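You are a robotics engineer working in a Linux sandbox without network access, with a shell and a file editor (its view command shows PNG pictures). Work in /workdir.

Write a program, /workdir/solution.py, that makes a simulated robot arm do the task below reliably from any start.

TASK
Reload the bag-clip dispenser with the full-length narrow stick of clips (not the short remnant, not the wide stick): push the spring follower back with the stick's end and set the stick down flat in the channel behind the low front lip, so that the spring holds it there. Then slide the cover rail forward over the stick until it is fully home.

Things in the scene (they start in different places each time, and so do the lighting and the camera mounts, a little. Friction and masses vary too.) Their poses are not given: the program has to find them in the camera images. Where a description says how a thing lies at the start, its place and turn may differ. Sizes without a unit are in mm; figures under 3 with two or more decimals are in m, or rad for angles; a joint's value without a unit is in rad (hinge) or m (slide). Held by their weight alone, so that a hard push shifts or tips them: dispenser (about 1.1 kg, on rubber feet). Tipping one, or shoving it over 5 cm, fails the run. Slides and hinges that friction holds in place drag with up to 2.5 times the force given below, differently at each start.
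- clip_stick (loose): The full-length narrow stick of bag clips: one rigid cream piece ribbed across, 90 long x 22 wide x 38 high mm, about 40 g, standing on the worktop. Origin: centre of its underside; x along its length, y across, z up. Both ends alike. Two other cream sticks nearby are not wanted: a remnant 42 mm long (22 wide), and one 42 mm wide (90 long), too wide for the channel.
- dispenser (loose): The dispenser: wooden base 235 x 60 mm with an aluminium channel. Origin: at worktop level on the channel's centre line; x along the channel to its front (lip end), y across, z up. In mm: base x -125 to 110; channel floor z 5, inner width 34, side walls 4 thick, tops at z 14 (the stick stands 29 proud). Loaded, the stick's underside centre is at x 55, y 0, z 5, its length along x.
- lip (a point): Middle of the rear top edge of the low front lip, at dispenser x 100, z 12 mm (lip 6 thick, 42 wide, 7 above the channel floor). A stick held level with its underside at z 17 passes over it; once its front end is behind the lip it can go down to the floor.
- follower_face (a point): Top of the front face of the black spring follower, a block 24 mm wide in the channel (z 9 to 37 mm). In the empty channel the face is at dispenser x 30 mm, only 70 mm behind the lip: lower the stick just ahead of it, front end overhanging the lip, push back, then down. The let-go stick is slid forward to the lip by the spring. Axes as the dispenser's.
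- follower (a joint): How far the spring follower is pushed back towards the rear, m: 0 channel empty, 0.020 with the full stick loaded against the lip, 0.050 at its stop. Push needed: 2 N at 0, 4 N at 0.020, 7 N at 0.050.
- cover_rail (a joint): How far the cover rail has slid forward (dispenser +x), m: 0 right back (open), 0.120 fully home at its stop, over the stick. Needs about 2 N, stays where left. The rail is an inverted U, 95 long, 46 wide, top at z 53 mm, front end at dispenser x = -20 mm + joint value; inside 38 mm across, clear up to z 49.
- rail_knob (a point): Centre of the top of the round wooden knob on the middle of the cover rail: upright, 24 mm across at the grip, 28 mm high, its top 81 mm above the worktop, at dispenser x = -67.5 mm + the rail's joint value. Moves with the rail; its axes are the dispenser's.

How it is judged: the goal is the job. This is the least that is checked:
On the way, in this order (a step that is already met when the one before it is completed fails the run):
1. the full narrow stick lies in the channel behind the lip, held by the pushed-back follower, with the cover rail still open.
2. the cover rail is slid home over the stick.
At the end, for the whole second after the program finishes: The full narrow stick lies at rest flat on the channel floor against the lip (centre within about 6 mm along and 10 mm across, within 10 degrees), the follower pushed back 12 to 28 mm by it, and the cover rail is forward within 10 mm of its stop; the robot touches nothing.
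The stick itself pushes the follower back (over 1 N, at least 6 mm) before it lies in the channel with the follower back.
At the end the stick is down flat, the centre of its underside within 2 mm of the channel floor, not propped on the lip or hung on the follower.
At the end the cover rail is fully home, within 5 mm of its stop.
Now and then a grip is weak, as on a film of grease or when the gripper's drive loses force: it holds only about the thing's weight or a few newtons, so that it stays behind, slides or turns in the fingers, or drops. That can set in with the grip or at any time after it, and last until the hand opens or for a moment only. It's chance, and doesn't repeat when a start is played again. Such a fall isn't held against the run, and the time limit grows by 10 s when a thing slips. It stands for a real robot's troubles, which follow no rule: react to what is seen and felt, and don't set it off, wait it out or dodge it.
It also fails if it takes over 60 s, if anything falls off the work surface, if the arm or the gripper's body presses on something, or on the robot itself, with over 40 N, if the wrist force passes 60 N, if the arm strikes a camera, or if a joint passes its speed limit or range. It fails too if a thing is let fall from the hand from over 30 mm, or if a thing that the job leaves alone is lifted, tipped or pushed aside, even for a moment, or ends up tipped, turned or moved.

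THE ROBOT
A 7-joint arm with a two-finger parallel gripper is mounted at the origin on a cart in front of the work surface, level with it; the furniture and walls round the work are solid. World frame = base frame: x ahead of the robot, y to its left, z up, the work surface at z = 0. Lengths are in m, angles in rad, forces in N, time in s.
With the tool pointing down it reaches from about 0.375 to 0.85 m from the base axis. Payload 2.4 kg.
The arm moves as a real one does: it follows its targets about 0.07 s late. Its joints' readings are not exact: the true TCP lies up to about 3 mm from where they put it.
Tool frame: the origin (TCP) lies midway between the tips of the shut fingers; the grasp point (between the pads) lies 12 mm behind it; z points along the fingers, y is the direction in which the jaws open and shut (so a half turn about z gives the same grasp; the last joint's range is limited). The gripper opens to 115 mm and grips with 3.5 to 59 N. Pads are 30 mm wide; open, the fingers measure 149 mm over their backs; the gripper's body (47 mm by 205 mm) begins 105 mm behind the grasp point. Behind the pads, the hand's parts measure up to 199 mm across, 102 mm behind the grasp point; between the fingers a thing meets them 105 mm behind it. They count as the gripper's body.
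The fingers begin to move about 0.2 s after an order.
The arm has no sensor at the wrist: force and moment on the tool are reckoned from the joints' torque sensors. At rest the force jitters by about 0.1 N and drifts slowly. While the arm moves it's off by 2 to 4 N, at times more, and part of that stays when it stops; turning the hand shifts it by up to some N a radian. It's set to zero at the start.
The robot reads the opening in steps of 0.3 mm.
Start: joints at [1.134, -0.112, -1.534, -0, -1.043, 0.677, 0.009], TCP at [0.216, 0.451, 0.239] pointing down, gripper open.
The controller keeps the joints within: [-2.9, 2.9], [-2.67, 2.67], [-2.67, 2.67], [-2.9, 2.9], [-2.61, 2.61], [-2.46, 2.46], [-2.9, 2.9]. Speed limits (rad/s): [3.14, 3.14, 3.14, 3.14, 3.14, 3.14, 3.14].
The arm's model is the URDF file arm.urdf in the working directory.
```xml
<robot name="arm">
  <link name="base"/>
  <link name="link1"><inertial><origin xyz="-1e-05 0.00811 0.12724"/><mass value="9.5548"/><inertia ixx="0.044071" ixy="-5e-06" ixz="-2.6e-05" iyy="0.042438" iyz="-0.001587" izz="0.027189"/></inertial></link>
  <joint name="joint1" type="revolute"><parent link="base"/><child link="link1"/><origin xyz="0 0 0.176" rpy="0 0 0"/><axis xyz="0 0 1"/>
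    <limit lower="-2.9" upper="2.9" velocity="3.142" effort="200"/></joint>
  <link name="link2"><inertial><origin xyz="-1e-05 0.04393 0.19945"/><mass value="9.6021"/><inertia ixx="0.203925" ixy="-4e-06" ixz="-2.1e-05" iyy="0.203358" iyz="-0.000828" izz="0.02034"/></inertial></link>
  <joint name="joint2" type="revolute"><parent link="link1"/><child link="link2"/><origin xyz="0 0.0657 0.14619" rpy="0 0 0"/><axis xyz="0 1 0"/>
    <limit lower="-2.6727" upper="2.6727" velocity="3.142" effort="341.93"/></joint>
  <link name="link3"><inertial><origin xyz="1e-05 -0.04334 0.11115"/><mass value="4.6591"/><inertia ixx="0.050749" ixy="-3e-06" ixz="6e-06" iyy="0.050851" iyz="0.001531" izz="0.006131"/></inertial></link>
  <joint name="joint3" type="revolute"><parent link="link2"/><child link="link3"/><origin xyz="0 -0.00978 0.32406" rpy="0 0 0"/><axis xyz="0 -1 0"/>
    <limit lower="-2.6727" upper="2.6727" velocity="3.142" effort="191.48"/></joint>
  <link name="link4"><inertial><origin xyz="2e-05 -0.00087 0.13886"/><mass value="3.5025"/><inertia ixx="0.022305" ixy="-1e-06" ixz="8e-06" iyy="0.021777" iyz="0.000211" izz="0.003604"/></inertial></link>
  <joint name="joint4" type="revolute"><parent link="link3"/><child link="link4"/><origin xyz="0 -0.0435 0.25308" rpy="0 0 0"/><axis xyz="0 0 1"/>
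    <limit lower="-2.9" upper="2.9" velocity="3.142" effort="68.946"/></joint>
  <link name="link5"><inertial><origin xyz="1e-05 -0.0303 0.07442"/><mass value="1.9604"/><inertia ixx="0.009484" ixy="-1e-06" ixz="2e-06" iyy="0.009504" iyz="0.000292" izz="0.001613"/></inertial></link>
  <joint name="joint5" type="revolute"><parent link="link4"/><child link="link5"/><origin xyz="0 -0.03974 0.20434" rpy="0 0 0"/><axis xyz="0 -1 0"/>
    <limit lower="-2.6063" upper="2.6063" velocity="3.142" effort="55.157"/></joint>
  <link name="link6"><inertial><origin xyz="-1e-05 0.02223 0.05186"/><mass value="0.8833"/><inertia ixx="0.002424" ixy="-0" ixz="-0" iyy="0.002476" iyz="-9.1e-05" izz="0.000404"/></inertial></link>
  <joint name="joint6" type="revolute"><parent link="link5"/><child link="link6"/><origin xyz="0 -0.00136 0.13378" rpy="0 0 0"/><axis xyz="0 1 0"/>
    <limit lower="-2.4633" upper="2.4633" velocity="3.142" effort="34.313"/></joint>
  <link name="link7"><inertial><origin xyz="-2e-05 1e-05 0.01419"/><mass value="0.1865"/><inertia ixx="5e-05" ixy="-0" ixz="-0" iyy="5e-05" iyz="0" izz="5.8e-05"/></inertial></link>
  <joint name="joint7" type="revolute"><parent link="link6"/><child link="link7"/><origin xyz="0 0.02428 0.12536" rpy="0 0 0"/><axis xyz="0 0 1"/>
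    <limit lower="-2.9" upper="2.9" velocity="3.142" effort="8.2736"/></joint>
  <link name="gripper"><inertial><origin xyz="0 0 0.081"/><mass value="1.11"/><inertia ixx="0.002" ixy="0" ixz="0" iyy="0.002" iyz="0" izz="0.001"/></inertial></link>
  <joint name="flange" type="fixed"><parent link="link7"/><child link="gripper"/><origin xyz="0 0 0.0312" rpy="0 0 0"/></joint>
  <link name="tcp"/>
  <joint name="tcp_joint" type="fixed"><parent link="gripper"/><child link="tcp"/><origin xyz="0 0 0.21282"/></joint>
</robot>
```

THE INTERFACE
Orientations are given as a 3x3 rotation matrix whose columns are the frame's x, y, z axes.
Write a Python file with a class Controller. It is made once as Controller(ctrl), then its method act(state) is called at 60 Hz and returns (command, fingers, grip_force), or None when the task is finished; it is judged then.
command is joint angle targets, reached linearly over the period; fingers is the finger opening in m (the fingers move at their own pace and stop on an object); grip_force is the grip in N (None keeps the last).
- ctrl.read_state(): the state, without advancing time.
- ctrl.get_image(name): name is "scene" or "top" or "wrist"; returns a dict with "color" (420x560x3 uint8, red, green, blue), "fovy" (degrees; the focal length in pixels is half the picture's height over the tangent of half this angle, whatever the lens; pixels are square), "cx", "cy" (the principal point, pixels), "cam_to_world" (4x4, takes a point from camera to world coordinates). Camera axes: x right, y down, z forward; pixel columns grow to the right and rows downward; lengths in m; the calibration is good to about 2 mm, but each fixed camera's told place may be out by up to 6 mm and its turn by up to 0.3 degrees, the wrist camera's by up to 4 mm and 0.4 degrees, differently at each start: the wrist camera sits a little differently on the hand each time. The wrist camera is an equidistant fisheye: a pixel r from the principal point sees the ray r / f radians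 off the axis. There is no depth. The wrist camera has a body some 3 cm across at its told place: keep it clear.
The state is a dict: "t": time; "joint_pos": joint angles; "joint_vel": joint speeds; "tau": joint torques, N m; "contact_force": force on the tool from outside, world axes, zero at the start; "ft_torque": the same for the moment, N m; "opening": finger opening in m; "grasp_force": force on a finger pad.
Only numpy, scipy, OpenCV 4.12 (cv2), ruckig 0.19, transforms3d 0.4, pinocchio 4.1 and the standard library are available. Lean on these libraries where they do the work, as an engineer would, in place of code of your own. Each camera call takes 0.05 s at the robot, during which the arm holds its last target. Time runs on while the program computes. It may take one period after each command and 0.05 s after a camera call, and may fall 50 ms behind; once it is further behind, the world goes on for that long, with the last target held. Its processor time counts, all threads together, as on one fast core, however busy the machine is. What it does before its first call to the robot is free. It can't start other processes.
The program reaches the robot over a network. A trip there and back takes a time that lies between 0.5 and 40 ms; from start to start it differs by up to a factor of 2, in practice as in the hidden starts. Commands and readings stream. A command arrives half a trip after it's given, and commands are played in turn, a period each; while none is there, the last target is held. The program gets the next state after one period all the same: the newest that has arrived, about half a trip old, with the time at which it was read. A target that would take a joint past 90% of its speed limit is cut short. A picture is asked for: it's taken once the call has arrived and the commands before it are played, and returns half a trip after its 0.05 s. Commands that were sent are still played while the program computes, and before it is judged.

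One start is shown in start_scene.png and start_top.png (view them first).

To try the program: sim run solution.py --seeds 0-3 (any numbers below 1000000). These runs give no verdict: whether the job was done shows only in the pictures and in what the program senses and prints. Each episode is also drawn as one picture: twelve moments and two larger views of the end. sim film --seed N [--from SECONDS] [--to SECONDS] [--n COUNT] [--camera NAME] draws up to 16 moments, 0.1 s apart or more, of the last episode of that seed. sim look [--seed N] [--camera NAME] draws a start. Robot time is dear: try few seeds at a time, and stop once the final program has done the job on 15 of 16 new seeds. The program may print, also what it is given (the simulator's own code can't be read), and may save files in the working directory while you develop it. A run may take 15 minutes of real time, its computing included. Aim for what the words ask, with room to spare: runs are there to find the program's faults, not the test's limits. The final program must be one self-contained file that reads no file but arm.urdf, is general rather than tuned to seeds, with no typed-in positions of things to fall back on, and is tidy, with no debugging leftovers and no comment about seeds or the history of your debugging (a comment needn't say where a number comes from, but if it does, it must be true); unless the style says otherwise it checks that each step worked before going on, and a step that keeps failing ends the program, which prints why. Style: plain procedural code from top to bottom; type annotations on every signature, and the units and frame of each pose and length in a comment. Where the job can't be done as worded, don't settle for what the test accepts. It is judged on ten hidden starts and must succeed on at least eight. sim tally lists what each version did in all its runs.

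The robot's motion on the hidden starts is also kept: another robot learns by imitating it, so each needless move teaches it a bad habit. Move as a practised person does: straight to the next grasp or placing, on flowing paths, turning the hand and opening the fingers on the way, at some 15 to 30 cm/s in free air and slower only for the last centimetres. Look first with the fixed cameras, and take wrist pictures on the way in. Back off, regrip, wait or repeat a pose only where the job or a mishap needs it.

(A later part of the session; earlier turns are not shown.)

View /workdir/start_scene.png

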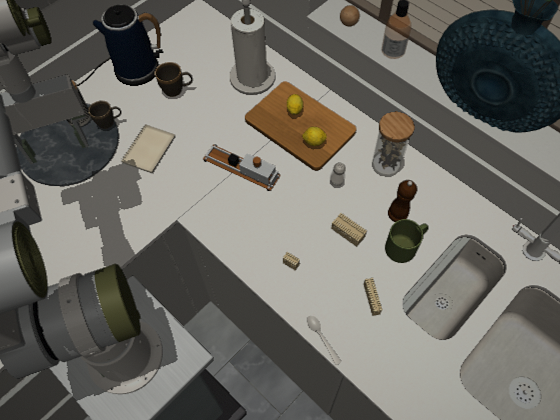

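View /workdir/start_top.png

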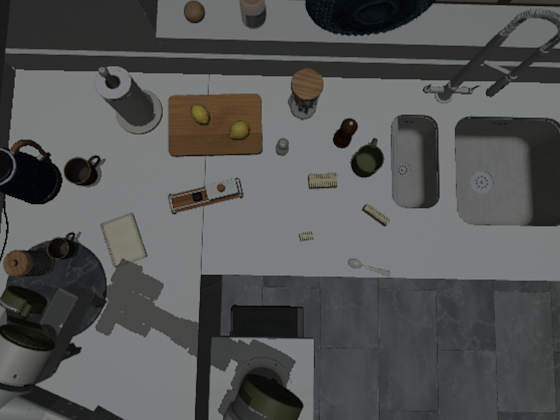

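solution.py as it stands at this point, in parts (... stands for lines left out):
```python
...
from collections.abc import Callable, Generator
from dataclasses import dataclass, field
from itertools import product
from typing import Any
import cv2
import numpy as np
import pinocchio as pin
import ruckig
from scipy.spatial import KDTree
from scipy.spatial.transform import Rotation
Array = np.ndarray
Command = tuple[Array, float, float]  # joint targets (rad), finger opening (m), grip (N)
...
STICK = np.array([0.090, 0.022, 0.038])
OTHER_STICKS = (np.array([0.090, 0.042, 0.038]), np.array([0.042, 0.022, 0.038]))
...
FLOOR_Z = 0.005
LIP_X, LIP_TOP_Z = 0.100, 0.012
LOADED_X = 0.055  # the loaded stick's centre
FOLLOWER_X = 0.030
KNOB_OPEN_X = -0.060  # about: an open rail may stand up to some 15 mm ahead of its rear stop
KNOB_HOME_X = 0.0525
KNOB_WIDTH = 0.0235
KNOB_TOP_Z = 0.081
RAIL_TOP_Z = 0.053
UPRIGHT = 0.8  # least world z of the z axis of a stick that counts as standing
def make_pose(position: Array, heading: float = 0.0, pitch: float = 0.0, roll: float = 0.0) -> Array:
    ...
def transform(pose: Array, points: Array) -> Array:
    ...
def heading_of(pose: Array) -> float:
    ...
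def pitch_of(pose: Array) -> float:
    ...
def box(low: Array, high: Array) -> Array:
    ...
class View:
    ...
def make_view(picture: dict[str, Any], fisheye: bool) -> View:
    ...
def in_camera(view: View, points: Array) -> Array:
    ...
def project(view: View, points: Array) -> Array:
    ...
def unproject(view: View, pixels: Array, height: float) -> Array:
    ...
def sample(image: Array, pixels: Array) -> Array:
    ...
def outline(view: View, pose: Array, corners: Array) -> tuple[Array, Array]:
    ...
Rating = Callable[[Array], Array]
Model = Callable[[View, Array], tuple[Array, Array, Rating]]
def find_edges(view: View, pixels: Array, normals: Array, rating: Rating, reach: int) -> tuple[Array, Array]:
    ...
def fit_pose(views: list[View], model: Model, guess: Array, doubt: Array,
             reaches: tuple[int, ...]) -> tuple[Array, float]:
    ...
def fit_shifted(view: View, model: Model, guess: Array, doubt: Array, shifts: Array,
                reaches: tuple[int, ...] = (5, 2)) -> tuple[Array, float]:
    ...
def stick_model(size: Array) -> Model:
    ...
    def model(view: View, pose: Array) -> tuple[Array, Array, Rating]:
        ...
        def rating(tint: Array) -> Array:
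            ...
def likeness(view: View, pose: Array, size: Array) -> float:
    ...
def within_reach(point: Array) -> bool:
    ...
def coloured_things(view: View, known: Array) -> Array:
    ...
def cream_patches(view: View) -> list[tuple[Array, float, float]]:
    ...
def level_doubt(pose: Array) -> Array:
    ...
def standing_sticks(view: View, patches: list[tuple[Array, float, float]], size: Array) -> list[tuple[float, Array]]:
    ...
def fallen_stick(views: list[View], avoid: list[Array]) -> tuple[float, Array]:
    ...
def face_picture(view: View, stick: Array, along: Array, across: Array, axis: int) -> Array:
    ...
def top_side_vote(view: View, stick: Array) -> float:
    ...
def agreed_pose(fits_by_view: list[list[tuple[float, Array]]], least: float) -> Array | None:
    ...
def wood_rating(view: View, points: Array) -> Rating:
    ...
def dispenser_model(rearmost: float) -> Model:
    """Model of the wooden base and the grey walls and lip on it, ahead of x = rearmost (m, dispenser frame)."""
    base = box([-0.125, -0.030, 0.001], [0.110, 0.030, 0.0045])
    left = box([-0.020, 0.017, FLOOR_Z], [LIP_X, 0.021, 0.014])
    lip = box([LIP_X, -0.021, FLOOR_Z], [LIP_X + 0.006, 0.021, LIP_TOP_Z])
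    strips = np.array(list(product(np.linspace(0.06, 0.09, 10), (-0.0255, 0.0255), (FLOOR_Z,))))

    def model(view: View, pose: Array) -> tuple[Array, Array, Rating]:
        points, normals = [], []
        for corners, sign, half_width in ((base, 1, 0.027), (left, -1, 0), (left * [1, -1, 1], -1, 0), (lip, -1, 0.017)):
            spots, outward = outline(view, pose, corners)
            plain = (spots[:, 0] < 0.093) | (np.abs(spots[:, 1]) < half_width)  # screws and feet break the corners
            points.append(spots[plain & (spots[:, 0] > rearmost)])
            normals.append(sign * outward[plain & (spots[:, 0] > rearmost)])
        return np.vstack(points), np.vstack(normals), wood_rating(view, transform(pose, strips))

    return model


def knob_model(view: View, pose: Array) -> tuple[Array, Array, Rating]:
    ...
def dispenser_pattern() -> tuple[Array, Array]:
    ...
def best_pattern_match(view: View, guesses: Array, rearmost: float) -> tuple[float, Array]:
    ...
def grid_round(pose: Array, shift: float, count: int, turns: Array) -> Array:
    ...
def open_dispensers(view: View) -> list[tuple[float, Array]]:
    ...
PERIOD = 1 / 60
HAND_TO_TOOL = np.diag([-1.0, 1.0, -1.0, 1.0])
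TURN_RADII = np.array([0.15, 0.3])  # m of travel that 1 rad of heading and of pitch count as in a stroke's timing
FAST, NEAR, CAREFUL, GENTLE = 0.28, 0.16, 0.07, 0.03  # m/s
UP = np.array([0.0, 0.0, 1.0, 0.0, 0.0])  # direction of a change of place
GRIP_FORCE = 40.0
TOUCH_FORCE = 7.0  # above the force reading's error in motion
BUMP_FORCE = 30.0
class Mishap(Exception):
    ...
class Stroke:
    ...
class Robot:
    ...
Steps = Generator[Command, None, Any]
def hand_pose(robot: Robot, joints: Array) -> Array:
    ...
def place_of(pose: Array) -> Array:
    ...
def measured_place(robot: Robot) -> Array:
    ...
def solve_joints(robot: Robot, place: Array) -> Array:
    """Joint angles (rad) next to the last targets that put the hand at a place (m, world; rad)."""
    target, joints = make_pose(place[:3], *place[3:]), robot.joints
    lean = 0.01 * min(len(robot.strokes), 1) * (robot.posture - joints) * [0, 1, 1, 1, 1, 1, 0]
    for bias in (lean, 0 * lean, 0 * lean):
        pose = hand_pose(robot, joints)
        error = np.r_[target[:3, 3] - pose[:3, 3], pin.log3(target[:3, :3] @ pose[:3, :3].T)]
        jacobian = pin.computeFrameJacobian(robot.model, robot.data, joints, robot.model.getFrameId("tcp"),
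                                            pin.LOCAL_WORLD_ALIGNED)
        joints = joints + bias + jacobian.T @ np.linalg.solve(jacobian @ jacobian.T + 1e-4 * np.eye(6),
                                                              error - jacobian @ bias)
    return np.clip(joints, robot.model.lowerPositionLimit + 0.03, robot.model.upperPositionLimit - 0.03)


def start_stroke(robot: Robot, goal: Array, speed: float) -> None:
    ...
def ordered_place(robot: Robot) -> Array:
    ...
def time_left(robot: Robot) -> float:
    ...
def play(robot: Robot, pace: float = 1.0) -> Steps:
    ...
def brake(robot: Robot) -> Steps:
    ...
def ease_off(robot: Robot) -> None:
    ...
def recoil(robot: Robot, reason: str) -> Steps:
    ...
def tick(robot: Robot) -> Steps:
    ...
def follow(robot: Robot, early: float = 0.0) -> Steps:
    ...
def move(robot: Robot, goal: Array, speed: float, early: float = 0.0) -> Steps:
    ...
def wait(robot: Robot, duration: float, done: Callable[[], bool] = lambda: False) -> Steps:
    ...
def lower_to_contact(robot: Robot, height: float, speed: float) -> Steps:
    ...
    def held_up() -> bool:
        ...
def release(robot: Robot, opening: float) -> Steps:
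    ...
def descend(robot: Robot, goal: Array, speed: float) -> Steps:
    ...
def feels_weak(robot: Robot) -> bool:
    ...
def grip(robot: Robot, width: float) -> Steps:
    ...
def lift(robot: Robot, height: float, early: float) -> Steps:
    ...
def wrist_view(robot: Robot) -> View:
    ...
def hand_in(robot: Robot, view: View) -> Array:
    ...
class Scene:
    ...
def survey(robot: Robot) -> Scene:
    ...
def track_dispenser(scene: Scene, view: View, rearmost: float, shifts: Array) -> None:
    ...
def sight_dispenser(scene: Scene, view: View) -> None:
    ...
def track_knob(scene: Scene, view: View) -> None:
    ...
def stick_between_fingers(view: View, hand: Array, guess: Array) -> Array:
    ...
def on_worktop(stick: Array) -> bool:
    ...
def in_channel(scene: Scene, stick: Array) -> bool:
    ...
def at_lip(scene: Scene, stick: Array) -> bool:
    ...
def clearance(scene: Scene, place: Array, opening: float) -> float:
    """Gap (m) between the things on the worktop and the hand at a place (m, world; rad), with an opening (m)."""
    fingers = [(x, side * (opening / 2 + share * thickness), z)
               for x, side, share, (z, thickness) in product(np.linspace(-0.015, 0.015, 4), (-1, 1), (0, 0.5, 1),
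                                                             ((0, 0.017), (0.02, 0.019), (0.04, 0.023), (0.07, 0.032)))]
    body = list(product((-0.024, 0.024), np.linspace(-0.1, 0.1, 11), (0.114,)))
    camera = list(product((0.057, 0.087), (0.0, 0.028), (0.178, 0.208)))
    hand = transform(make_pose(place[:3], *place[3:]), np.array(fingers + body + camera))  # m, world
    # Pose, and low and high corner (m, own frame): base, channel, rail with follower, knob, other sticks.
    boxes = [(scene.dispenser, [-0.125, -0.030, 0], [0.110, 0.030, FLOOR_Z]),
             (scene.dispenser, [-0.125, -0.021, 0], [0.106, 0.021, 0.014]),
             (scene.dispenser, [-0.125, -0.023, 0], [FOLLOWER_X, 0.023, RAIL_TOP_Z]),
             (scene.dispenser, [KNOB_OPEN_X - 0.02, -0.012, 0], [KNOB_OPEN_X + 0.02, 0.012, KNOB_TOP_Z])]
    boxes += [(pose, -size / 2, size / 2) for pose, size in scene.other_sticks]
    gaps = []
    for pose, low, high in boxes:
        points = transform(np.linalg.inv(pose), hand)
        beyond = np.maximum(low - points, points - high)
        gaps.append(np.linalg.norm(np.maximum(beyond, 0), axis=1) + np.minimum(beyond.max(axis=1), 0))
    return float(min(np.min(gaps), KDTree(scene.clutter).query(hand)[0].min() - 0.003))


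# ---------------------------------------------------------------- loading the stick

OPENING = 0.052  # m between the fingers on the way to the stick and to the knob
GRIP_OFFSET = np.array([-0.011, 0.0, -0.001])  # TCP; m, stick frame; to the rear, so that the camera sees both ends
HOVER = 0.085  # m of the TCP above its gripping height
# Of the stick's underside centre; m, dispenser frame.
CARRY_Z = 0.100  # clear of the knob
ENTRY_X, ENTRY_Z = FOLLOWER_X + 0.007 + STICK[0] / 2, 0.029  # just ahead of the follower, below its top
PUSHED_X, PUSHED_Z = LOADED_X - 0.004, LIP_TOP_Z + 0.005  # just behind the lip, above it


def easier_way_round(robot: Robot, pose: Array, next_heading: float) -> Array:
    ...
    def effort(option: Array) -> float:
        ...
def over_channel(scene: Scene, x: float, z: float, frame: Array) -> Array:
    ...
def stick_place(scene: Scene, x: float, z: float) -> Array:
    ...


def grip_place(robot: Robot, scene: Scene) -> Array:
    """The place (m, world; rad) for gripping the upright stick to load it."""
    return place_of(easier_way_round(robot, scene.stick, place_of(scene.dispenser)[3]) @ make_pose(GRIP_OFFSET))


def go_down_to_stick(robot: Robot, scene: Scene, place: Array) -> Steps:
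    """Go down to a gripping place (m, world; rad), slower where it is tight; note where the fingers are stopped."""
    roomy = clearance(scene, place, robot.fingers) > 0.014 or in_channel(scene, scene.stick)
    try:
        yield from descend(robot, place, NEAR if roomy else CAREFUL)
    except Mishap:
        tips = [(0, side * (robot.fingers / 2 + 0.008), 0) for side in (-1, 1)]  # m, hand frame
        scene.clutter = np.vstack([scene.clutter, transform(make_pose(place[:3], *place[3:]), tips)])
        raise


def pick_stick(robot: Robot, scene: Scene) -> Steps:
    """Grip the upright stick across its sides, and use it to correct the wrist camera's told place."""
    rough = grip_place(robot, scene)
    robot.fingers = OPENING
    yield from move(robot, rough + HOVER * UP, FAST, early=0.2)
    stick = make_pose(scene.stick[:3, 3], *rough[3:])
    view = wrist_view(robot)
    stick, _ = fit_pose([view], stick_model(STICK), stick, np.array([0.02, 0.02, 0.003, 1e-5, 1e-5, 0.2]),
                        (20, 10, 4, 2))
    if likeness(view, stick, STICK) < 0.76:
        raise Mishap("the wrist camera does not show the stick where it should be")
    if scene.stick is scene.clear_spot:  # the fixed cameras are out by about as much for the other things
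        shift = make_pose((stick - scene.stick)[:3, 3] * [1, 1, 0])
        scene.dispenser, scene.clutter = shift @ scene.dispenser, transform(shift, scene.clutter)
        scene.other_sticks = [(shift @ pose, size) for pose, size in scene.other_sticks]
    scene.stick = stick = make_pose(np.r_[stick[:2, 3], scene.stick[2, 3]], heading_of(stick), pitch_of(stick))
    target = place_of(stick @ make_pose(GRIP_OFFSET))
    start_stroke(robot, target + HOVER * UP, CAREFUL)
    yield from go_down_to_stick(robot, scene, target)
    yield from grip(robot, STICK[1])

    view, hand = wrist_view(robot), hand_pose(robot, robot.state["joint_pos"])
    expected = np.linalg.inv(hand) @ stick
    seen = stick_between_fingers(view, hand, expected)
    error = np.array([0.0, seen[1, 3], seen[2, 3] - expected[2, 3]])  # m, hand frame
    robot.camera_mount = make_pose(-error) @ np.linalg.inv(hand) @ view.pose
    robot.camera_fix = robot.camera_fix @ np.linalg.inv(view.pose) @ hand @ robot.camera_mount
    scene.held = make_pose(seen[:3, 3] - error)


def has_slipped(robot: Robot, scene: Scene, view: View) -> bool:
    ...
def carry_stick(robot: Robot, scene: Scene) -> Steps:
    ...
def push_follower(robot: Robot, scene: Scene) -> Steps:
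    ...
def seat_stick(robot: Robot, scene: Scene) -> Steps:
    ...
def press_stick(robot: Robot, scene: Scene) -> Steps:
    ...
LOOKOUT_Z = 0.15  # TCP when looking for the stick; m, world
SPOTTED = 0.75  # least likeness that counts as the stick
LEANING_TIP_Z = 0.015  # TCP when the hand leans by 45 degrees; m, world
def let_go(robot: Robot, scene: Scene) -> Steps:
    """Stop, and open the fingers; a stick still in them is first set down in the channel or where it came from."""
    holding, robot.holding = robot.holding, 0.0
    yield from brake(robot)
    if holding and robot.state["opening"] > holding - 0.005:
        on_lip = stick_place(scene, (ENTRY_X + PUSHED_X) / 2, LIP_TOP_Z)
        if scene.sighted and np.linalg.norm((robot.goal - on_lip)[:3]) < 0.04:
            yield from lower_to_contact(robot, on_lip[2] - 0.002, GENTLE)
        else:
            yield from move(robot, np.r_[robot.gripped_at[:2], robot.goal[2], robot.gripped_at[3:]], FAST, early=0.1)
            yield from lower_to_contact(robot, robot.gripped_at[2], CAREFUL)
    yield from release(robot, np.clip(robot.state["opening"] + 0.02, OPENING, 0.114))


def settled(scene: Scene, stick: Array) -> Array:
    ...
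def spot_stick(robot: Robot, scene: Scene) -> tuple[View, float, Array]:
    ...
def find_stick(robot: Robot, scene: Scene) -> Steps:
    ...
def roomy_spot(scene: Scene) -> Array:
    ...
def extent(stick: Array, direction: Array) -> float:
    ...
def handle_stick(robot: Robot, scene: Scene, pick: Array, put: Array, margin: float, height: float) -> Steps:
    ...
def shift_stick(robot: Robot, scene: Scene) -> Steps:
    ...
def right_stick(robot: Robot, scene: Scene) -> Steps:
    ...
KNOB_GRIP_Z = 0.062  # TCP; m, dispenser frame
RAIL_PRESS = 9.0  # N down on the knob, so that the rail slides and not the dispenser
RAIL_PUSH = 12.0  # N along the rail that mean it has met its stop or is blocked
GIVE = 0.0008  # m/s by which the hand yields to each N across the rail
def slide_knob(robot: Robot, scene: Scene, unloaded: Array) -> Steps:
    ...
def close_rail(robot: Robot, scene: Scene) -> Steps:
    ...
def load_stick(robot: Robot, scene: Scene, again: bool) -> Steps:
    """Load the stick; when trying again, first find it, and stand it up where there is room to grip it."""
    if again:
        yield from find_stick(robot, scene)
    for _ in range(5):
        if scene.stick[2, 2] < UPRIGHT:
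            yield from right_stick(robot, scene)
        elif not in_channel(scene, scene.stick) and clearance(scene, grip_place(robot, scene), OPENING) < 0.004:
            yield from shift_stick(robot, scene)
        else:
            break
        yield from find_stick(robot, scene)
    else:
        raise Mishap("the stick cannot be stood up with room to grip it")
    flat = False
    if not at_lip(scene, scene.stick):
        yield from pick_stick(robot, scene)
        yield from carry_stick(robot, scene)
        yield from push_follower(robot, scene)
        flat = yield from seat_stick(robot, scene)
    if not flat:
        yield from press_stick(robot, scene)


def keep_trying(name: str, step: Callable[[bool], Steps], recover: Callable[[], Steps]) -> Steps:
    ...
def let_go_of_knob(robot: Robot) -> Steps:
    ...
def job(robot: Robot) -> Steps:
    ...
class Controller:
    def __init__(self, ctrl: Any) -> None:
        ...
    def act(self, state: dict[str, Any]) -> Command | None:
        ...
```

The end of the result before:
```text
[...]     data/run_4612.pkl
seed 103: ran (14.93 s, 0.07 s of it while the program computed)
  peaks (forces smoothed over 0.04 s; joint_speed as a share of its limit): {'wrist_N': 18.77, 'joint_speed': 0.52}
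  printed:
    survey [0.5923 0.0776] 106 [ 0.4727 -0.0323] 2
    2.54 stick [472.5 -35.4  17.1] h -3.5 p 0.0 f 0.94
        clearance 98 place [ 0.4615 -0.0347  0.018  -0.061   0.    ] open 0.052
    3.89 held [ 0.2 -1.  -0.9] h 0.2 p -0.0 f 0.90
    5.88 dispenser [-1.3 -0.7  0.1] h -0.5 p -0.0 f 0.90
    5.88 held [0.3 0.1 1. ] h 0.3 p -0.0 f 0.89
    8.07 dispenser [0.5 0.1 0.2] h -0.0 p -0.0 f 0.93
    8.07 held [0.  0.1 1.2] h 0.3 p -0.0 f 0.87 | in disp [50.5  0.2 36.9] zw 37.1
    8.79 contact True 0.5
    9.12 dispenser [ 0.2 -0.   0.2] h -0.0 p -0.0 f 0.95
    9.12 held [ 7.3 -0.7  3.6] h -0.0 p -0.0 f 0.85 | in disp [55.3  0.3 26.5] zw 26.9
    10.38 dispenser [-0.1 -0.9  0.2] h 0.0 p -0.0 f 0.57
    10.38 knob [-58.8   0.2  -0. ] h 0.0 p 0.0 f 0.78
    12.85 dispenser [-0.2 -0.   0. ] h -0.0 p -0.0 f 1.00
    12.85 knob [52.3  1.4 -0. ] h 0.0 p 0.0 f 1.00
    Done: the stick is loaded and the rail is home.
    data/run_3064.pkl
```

```bash
cd /workdir && sed -n '/seed 104/,/seed 105/p' out.txt; sim look --seed 104 --camera top; ls pics | tail -20; python -m pyflakes solution.py; awk 'length>120{print FILENAME": "FNR}' p?.py
```

```text
seed 104: ran (17.07 s, 0.05 s of it while the program computed)
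  peaks (forces smoothed over 0.04 s; joint_speed as a share of its limit): {'wrist_N': 19.28, 'joint_speed': 0.24}
  printed:
    survey [0.4494 0.2344] 72 [ 0.4967 -0.1936] 2
    3.10 stick [ 499.3 -194.7   17.7] h 39.8 p 0.0 f 0.96
        clearance 5 place [ 0.4909 -0.2017  0.018   0.6946  0.    ] open 0.052
    5.12 held [0.7 1.8 0.4] h -0.1 p -0.0 f 0.92
    7.76 dispenser [0.  1.8 0.2] h -0.1 p -0.0 f 0.90
    7.76 held [ 0.1  0.  -0.2] h -0.1 p -0.0 f 0.92
    9.95 dispenser [-0.   0.4  0.2] h 0.1 p -0.0 f 0.95
    9.95 held [0.2 0.  1.2] h -0.1 p -0.0 f 0.93 | in disp [51.1 -0.5 36.7] zw 37.1
    10.74 contact True 0.3
    11.07 dispenser [0.1 0.1 0.3] h -0.1 p -0.0 f 1.00
    11.07 held [ 7.8 -0.9  4.8] h 0.1 p -0.0 f 0.86 | in disp [55.4  0.4 26.2] zw 26.9
    12.34 dispenser [ 0.3 -1.1  0.4] h -0.0 p -0.0 f 0.66
    12.34 knob [-56.2   0.3  -0. ] h 0.0 p 0.0 f 1.00
    14.97 dispenser [ 1.1 -0.   0. ] h -0.0 p -0.0 f 1.00
    14.97 knob [52.   1.9 -0. ] h -0.0 p 0.0 f 1.00
    Done: the stick is loaded and the rail is home.
    data/run_6359.pkl
seed 105: ran (17.31 s, 0.05 s of it while the program computed)
seed 104 drawn, picture: /workdir/pics/film_35_104.png
seed 105 drawn, picture: /workdir/pics/film_35_105.png
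picture: /workdir/pics/look_98.png
look_41.png
look_42.png
look_43.png
look_44.png
look_45.png
look_46.png
look_47.png
look_48.png
look_49.png
look_5.png
look_50.png
look_51.png
look_6.png
look_7.png
look_8.png
look_9.png
look_98.png
part_0_0.png
part_1_15.png
part_2_4.png
p1.py: 377
```

```bash
cd /workdir && cat > t10.py <<'E'
import pickle,numpy as np,cv2,solution as S
log,pics,notes=pickle.load(open('data/run_6359.pkl','rb'))
class C:
    def get_image(s,n): return [p for t,m,p in pics if m==n][0]
class R: ctrl=C()
sc=S.survey(R)
v=S.make_view(C().get_image('top'),False)
im=C().get_image('top')['color'][...,::-1].copy()
im=cv2.resize(im,None,fx=2,fy=2)
for p in S.project(v,sc.clutter): cv2.circle(im,(int(p[0]*2),int(p[1]*2)),1,(255,0,255),-1)
w=[p for t,m,p in pics if m=='wrist'][0]['color'][...,::-1]
cv2.imwrite('m1.png',np.hstack([im,cv2.resize(w,None,fx=2,fy=2)])[:,:2000])
print(sc.other_sticks)
E
python t10.py
```

View /workdir/m1.png

```text
[(array([[-1.07978824e-01, -9.94153194e-01, -3.12757589e-14,
         4.45468060e-01],
       [ 9.94153194e-01, -1.07978824e-01,  6.89473729e-14,
        -1.08493292e-01],
       [-7.19213707e-14, -2.36480394e-14,  1.00000000e+00,
         1.90000000e-02],
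       [ 0.00000000e+00,  0.00000000e+00,  0.00000000e+00,
         1.00000000e+00]]), array([0.09 , 0.042, 0.038])), (array([[ 1.69384371e-01, -9.85550067e-01, -2.74608503e-14,
         5.11839604e-01],
       [ 9.85550067e-01,  1.69384371e-01,  4.12754267e-14,
        -3.19608913e-01],
       [-3.60275607e-14, -3.40554550e-14,  1.00000000e+00,
         1.90000000e-02],
       [ 0.00000000e+00,  0.00000000e+00,  0.00000000e+00,
         1.00000000e+00]]), array([0.042, 0.022, 0.038]))]
```

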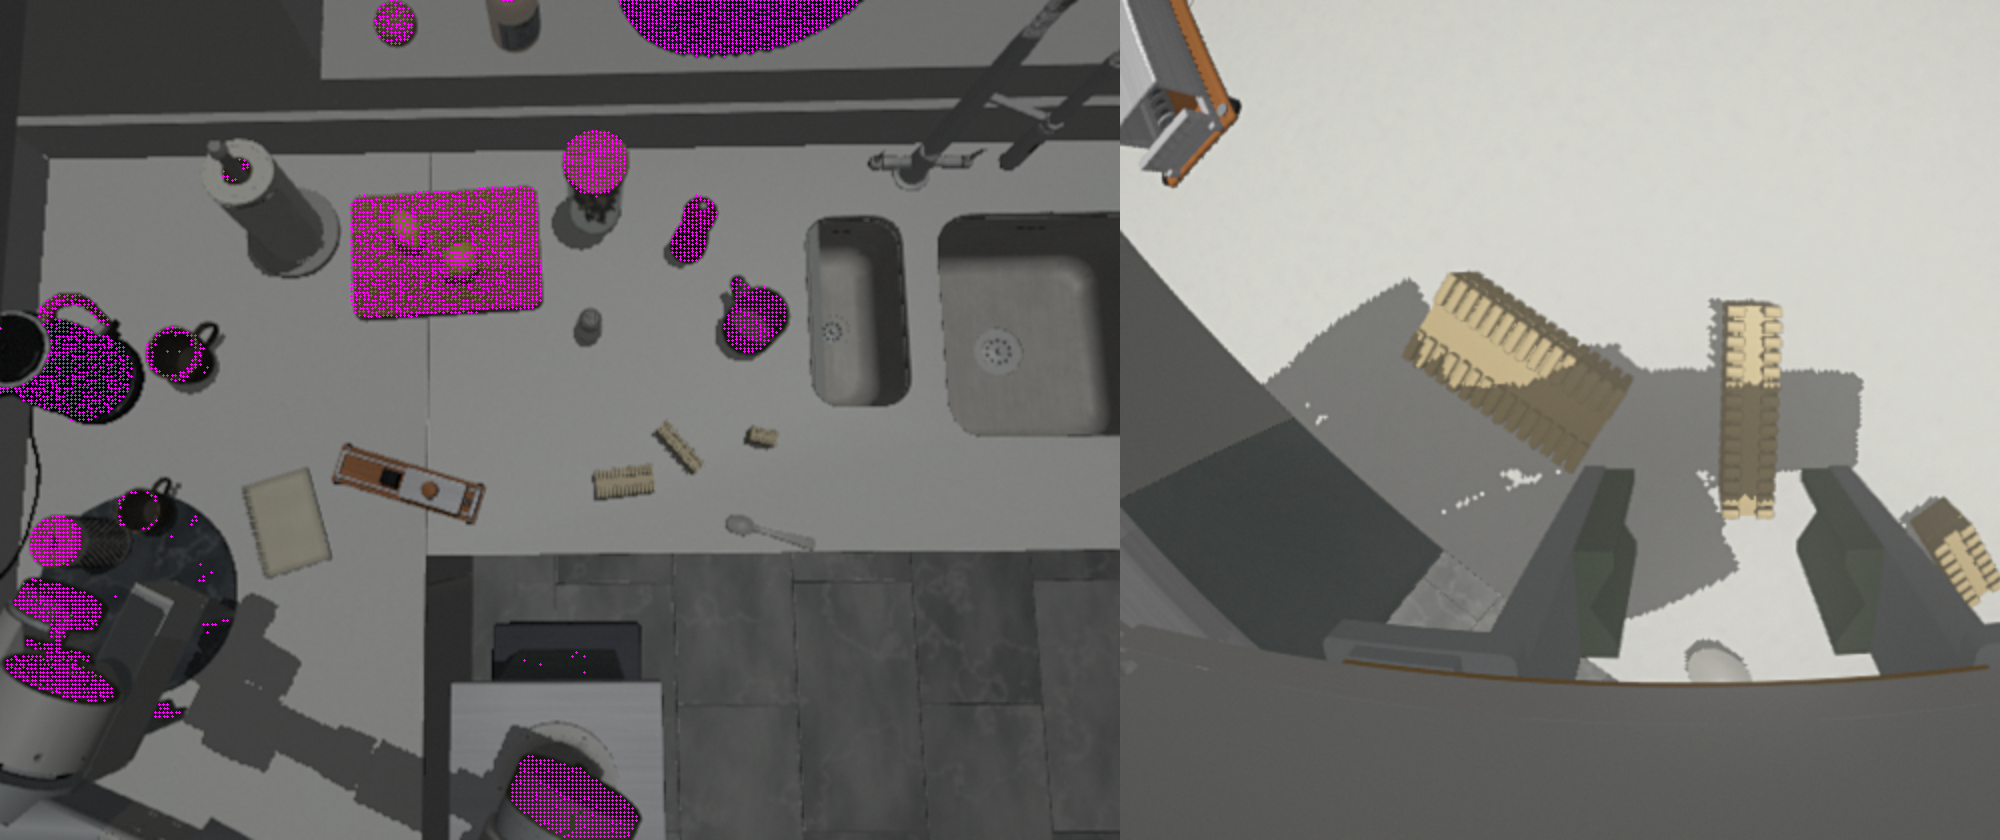

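```bash
cd /workdir && python - <<'E'
def sub(f,a,b):
    s=open(f).read();assert s.count(a)==1,(f,a,s.count(a));open(f,'w').write(s.replace(a,b))
sub('p1.py','''    strips = np.array(list(product(np.linspace(0.06''','''    # Corners, 1 for wood or -1 for grey, and half the width (m) of the plain stretch at the front end.
    parts = ((base, 1, 0.027), (left, -1, 0), (left * [1, -1, 1], -1, 0), (lip, -1, 0.017))
    strips = np.array(list(product(np.linspace(0.06''')
sub('p1.py','in ((base, 1, 0.027), (left, -1, 0), (left * [1, -1, 1], -1, 0), (lip, -1, 0.017)):','in parts:')
sub('p2.py','''    lean = 0.01 * min(len(robot.strokes), 1) * (robot.posture - joints) * [0, 1, 1, 1, 1, 1, 0]
    for bias in (lean, 0 * lean, 0 * lean):
''','''    lean = (0.01 if robot.strokes else 0.0) * (robot.posture - joints) * [0, 1, 1, 1, 1, 1, 0]
    for bias in (lean, np.zeros(7), np.zeros(7)):  # only the first step leans towards the posture
''')
sub('p3.py','np.linspace(-0.015, 0.015, 4), (-1, 1), (0, 0.5, 1),\n                                                             ((0, 0.017), (0.02, 0.019), (0.04, 0.023), (0.07, 0.032)))]','np.linspace(-0.015, 0.015, 7), (-1, 1), (0, 0.5, 1), taper)]')
sub('p3.py','''    fingers = [(x, side''','''    # Points on the fingers, the gripper's body and the wrist camera; m, hand frame.
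    taper = ((0, 0.017), (0.02, 0.019), (0.04, 0.023), (0.07, 0.032))  # height and a finger's thickness there
    fingers = [(x, side''')
sub('p3.py','''way to the stick and to the knob
''','''way to the stick and to the knob
NARROW_OPENING = 0.040  # m; the same where something stands close to the stick
''')
sub('p3.py','''def go_down_to_stick(''','''def opening_at(scene: Scene, place: Array) -> float:
    """How wide (m) to open the fingers round the stick at a place (m, world; rad)."""
    return OPENING if clearance(scene, place, OPENING) > 0.012 else NARROW_OPENING


def go_down_to_stick(''')
sub('p3.py','''    robot.fingers = OPENING
    yield from move(robot, rough''','''    robot.fingers = opening_at(scene, rough)
    yield from move(robot, rough''')
sub('p3.py','''    yield from release(robot, np.clip(robot.state["opening"] + 0.02, OPENING, 0.114))
''','''    if robot.fingers == 0:
        yield from release(robot, np.clip(robot.state["opening"] + 0.02, opening_at(scene, robot.goal), 0.114))
''')
sub('p3.py','clearance(scene, grip_place(robot, scene), OPENING) < 0.004','clearance(scene, grip_place(robot, scene), NARROW_OPENING) < 0.004')
sub('p3.py','''        if scene.stick[2, 2] < UPRIGHT:
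            yield from right_stick(robot, scene)
        elif not in_channel(scene, scene.stick) and clearance(scene, grip_place(robot, scene), NARROW_OPENING) < 0.004:
            yield from shift_stick(robot, scene)
        else:
            break
''','''        if scene.stick[2, 2] < UPRIGHT:
            yield from right_stick(robot, scene)
        elif in_channel(scene, scene.stick) or clearance(scene, grip_place(robot, scene), NARROW_OPENING) > 0.004:
            break
        else:
            yield from shift_stick(robot, scene)
''')
E
cat p1.py p2.py p3.py > solution.py; awk 'length>120{print FILENAME": "FNR}' p?.py; python -c "
from scipy.spatial import KDTree;import numpy as np
print(KDTree(np.zeros((0,3))).query(np.ones((2,3))))"; cat t9.py; python t9.py | tail -50
```

```text
p3.py: 102
(array([inf, inf]), array([0, 0]))
from dev import *
from solution import *
import glob
T=[]
m=pin.buildModelFromUrdf('arm.urdf')
for f in sorted(glob.glob('data/run_[0-9]*.pkl')):
    log,pics,notes=pickle.load(open(f,'rb'))
    class C:
        def get_image(s,n): return pics[0][2] if n=='top' else pics[1][2]
    r=Robot(C(),m,m.createData());r.goal=np.array([.2,.45,.23,1.125,0]);sc=survey(r)
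    print(f,len(sc.clutter),round(clearance(sc,grip_place(r,sc),OPENING),3),roomy_spot(sc))
    img=pics[0][2]['color'][...,::-1].copy();v=make_view(pics[0][2],False)
    for u in project(v,sc.clutter).round().astype(int): img[u[1],u[0]]=(0,0,255)
    cv2.circle(img,tuple(project(v,roomy_spot(sc)).astype(int).tolist()),4,(0,255,0),-1)
    T.append(img[70:310,100:460])
cv2.imwrite('m1.png',np.vstack([np.hstack(T[i:i+5]) for i in (0,5,10)]))
data/run_1374.pkl 4368 0.058 [ 0.5851 -0.0434  0.    ]
data/run_1506.pkl 4443 0.096 [ 0.4745 -0.1991  0.    ]
data/run_1589.pkl 4592 0.136 [ 0.5155 -0.2719  0.    ]
data/run_1685.pkl 3532 0.062 [ 0.5876 -0.0785  0.    ]
data/run_2011.pkl 2926 0.029 [ 0.5807 -0.0711  0.    ]
data/run_2576.pkl 4980 0.062 [ 0.5338 -0.103   0.    ]
data/run_2611.pkl 4937 0.055 [ 0.5146 -0.2597  0.    ]
data/run_2870.pkl 4403 0.029 [ 0.5078 -0.222   0.    ]
data/run_3064.pkl 4801 0.099 [ 0.4727 -0.0323  0.    ]
data/run_3235.pkl 3791 0.068 [ 0.5568 -0.0876  0.    ]
data/run_3315.pkl 2995 0.072 [ 0.5577 -0.0508  0.    ]
data/run_3457.pkl 4985 0.086 [ 0.5858 -0.0704  0.    ]
data/run_3818.pkl 4677 0.027 [ 0.5096 -0.2156  0.    ]
data/run_3832.pkl 2821 0.062 [ 0.5565 -0.1976  0.    ]
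data/run_4612.pkl 3117 0.112 [ 0.5832 -0.0634  0.    ]
data/run_5084.pkl 2933 0.059 [ 0.4955 -0.1366  0.    ]
data/run_5769.pkl 4538 0.051 [ 0.5018 -0.2299  0.    ]
data/run_5886.pkl 4810 0.062 [ 0.5326 -0.2443  0.    ]
data/run_6091.pkl 2707 0.02 [ 0.5317 -0.2088  0.    ]
data/run_6359.pkl 4467 0.006 [0.474 0.015 0.   ]
data/run_7842.pkl 4656 0.064 [ 0.5726 -0.1103  0.    ]
data/run_9193.pkl 4452 0.13 [ 0.5046 -0.2901  0.    ]
data/run_9459.pkl 4667 0.047 [ 0.5855 -0.0273  0.    ]
data/run_9862.pkl 4040 0.016 [ 0.544  -0.2038  0.    ]
```

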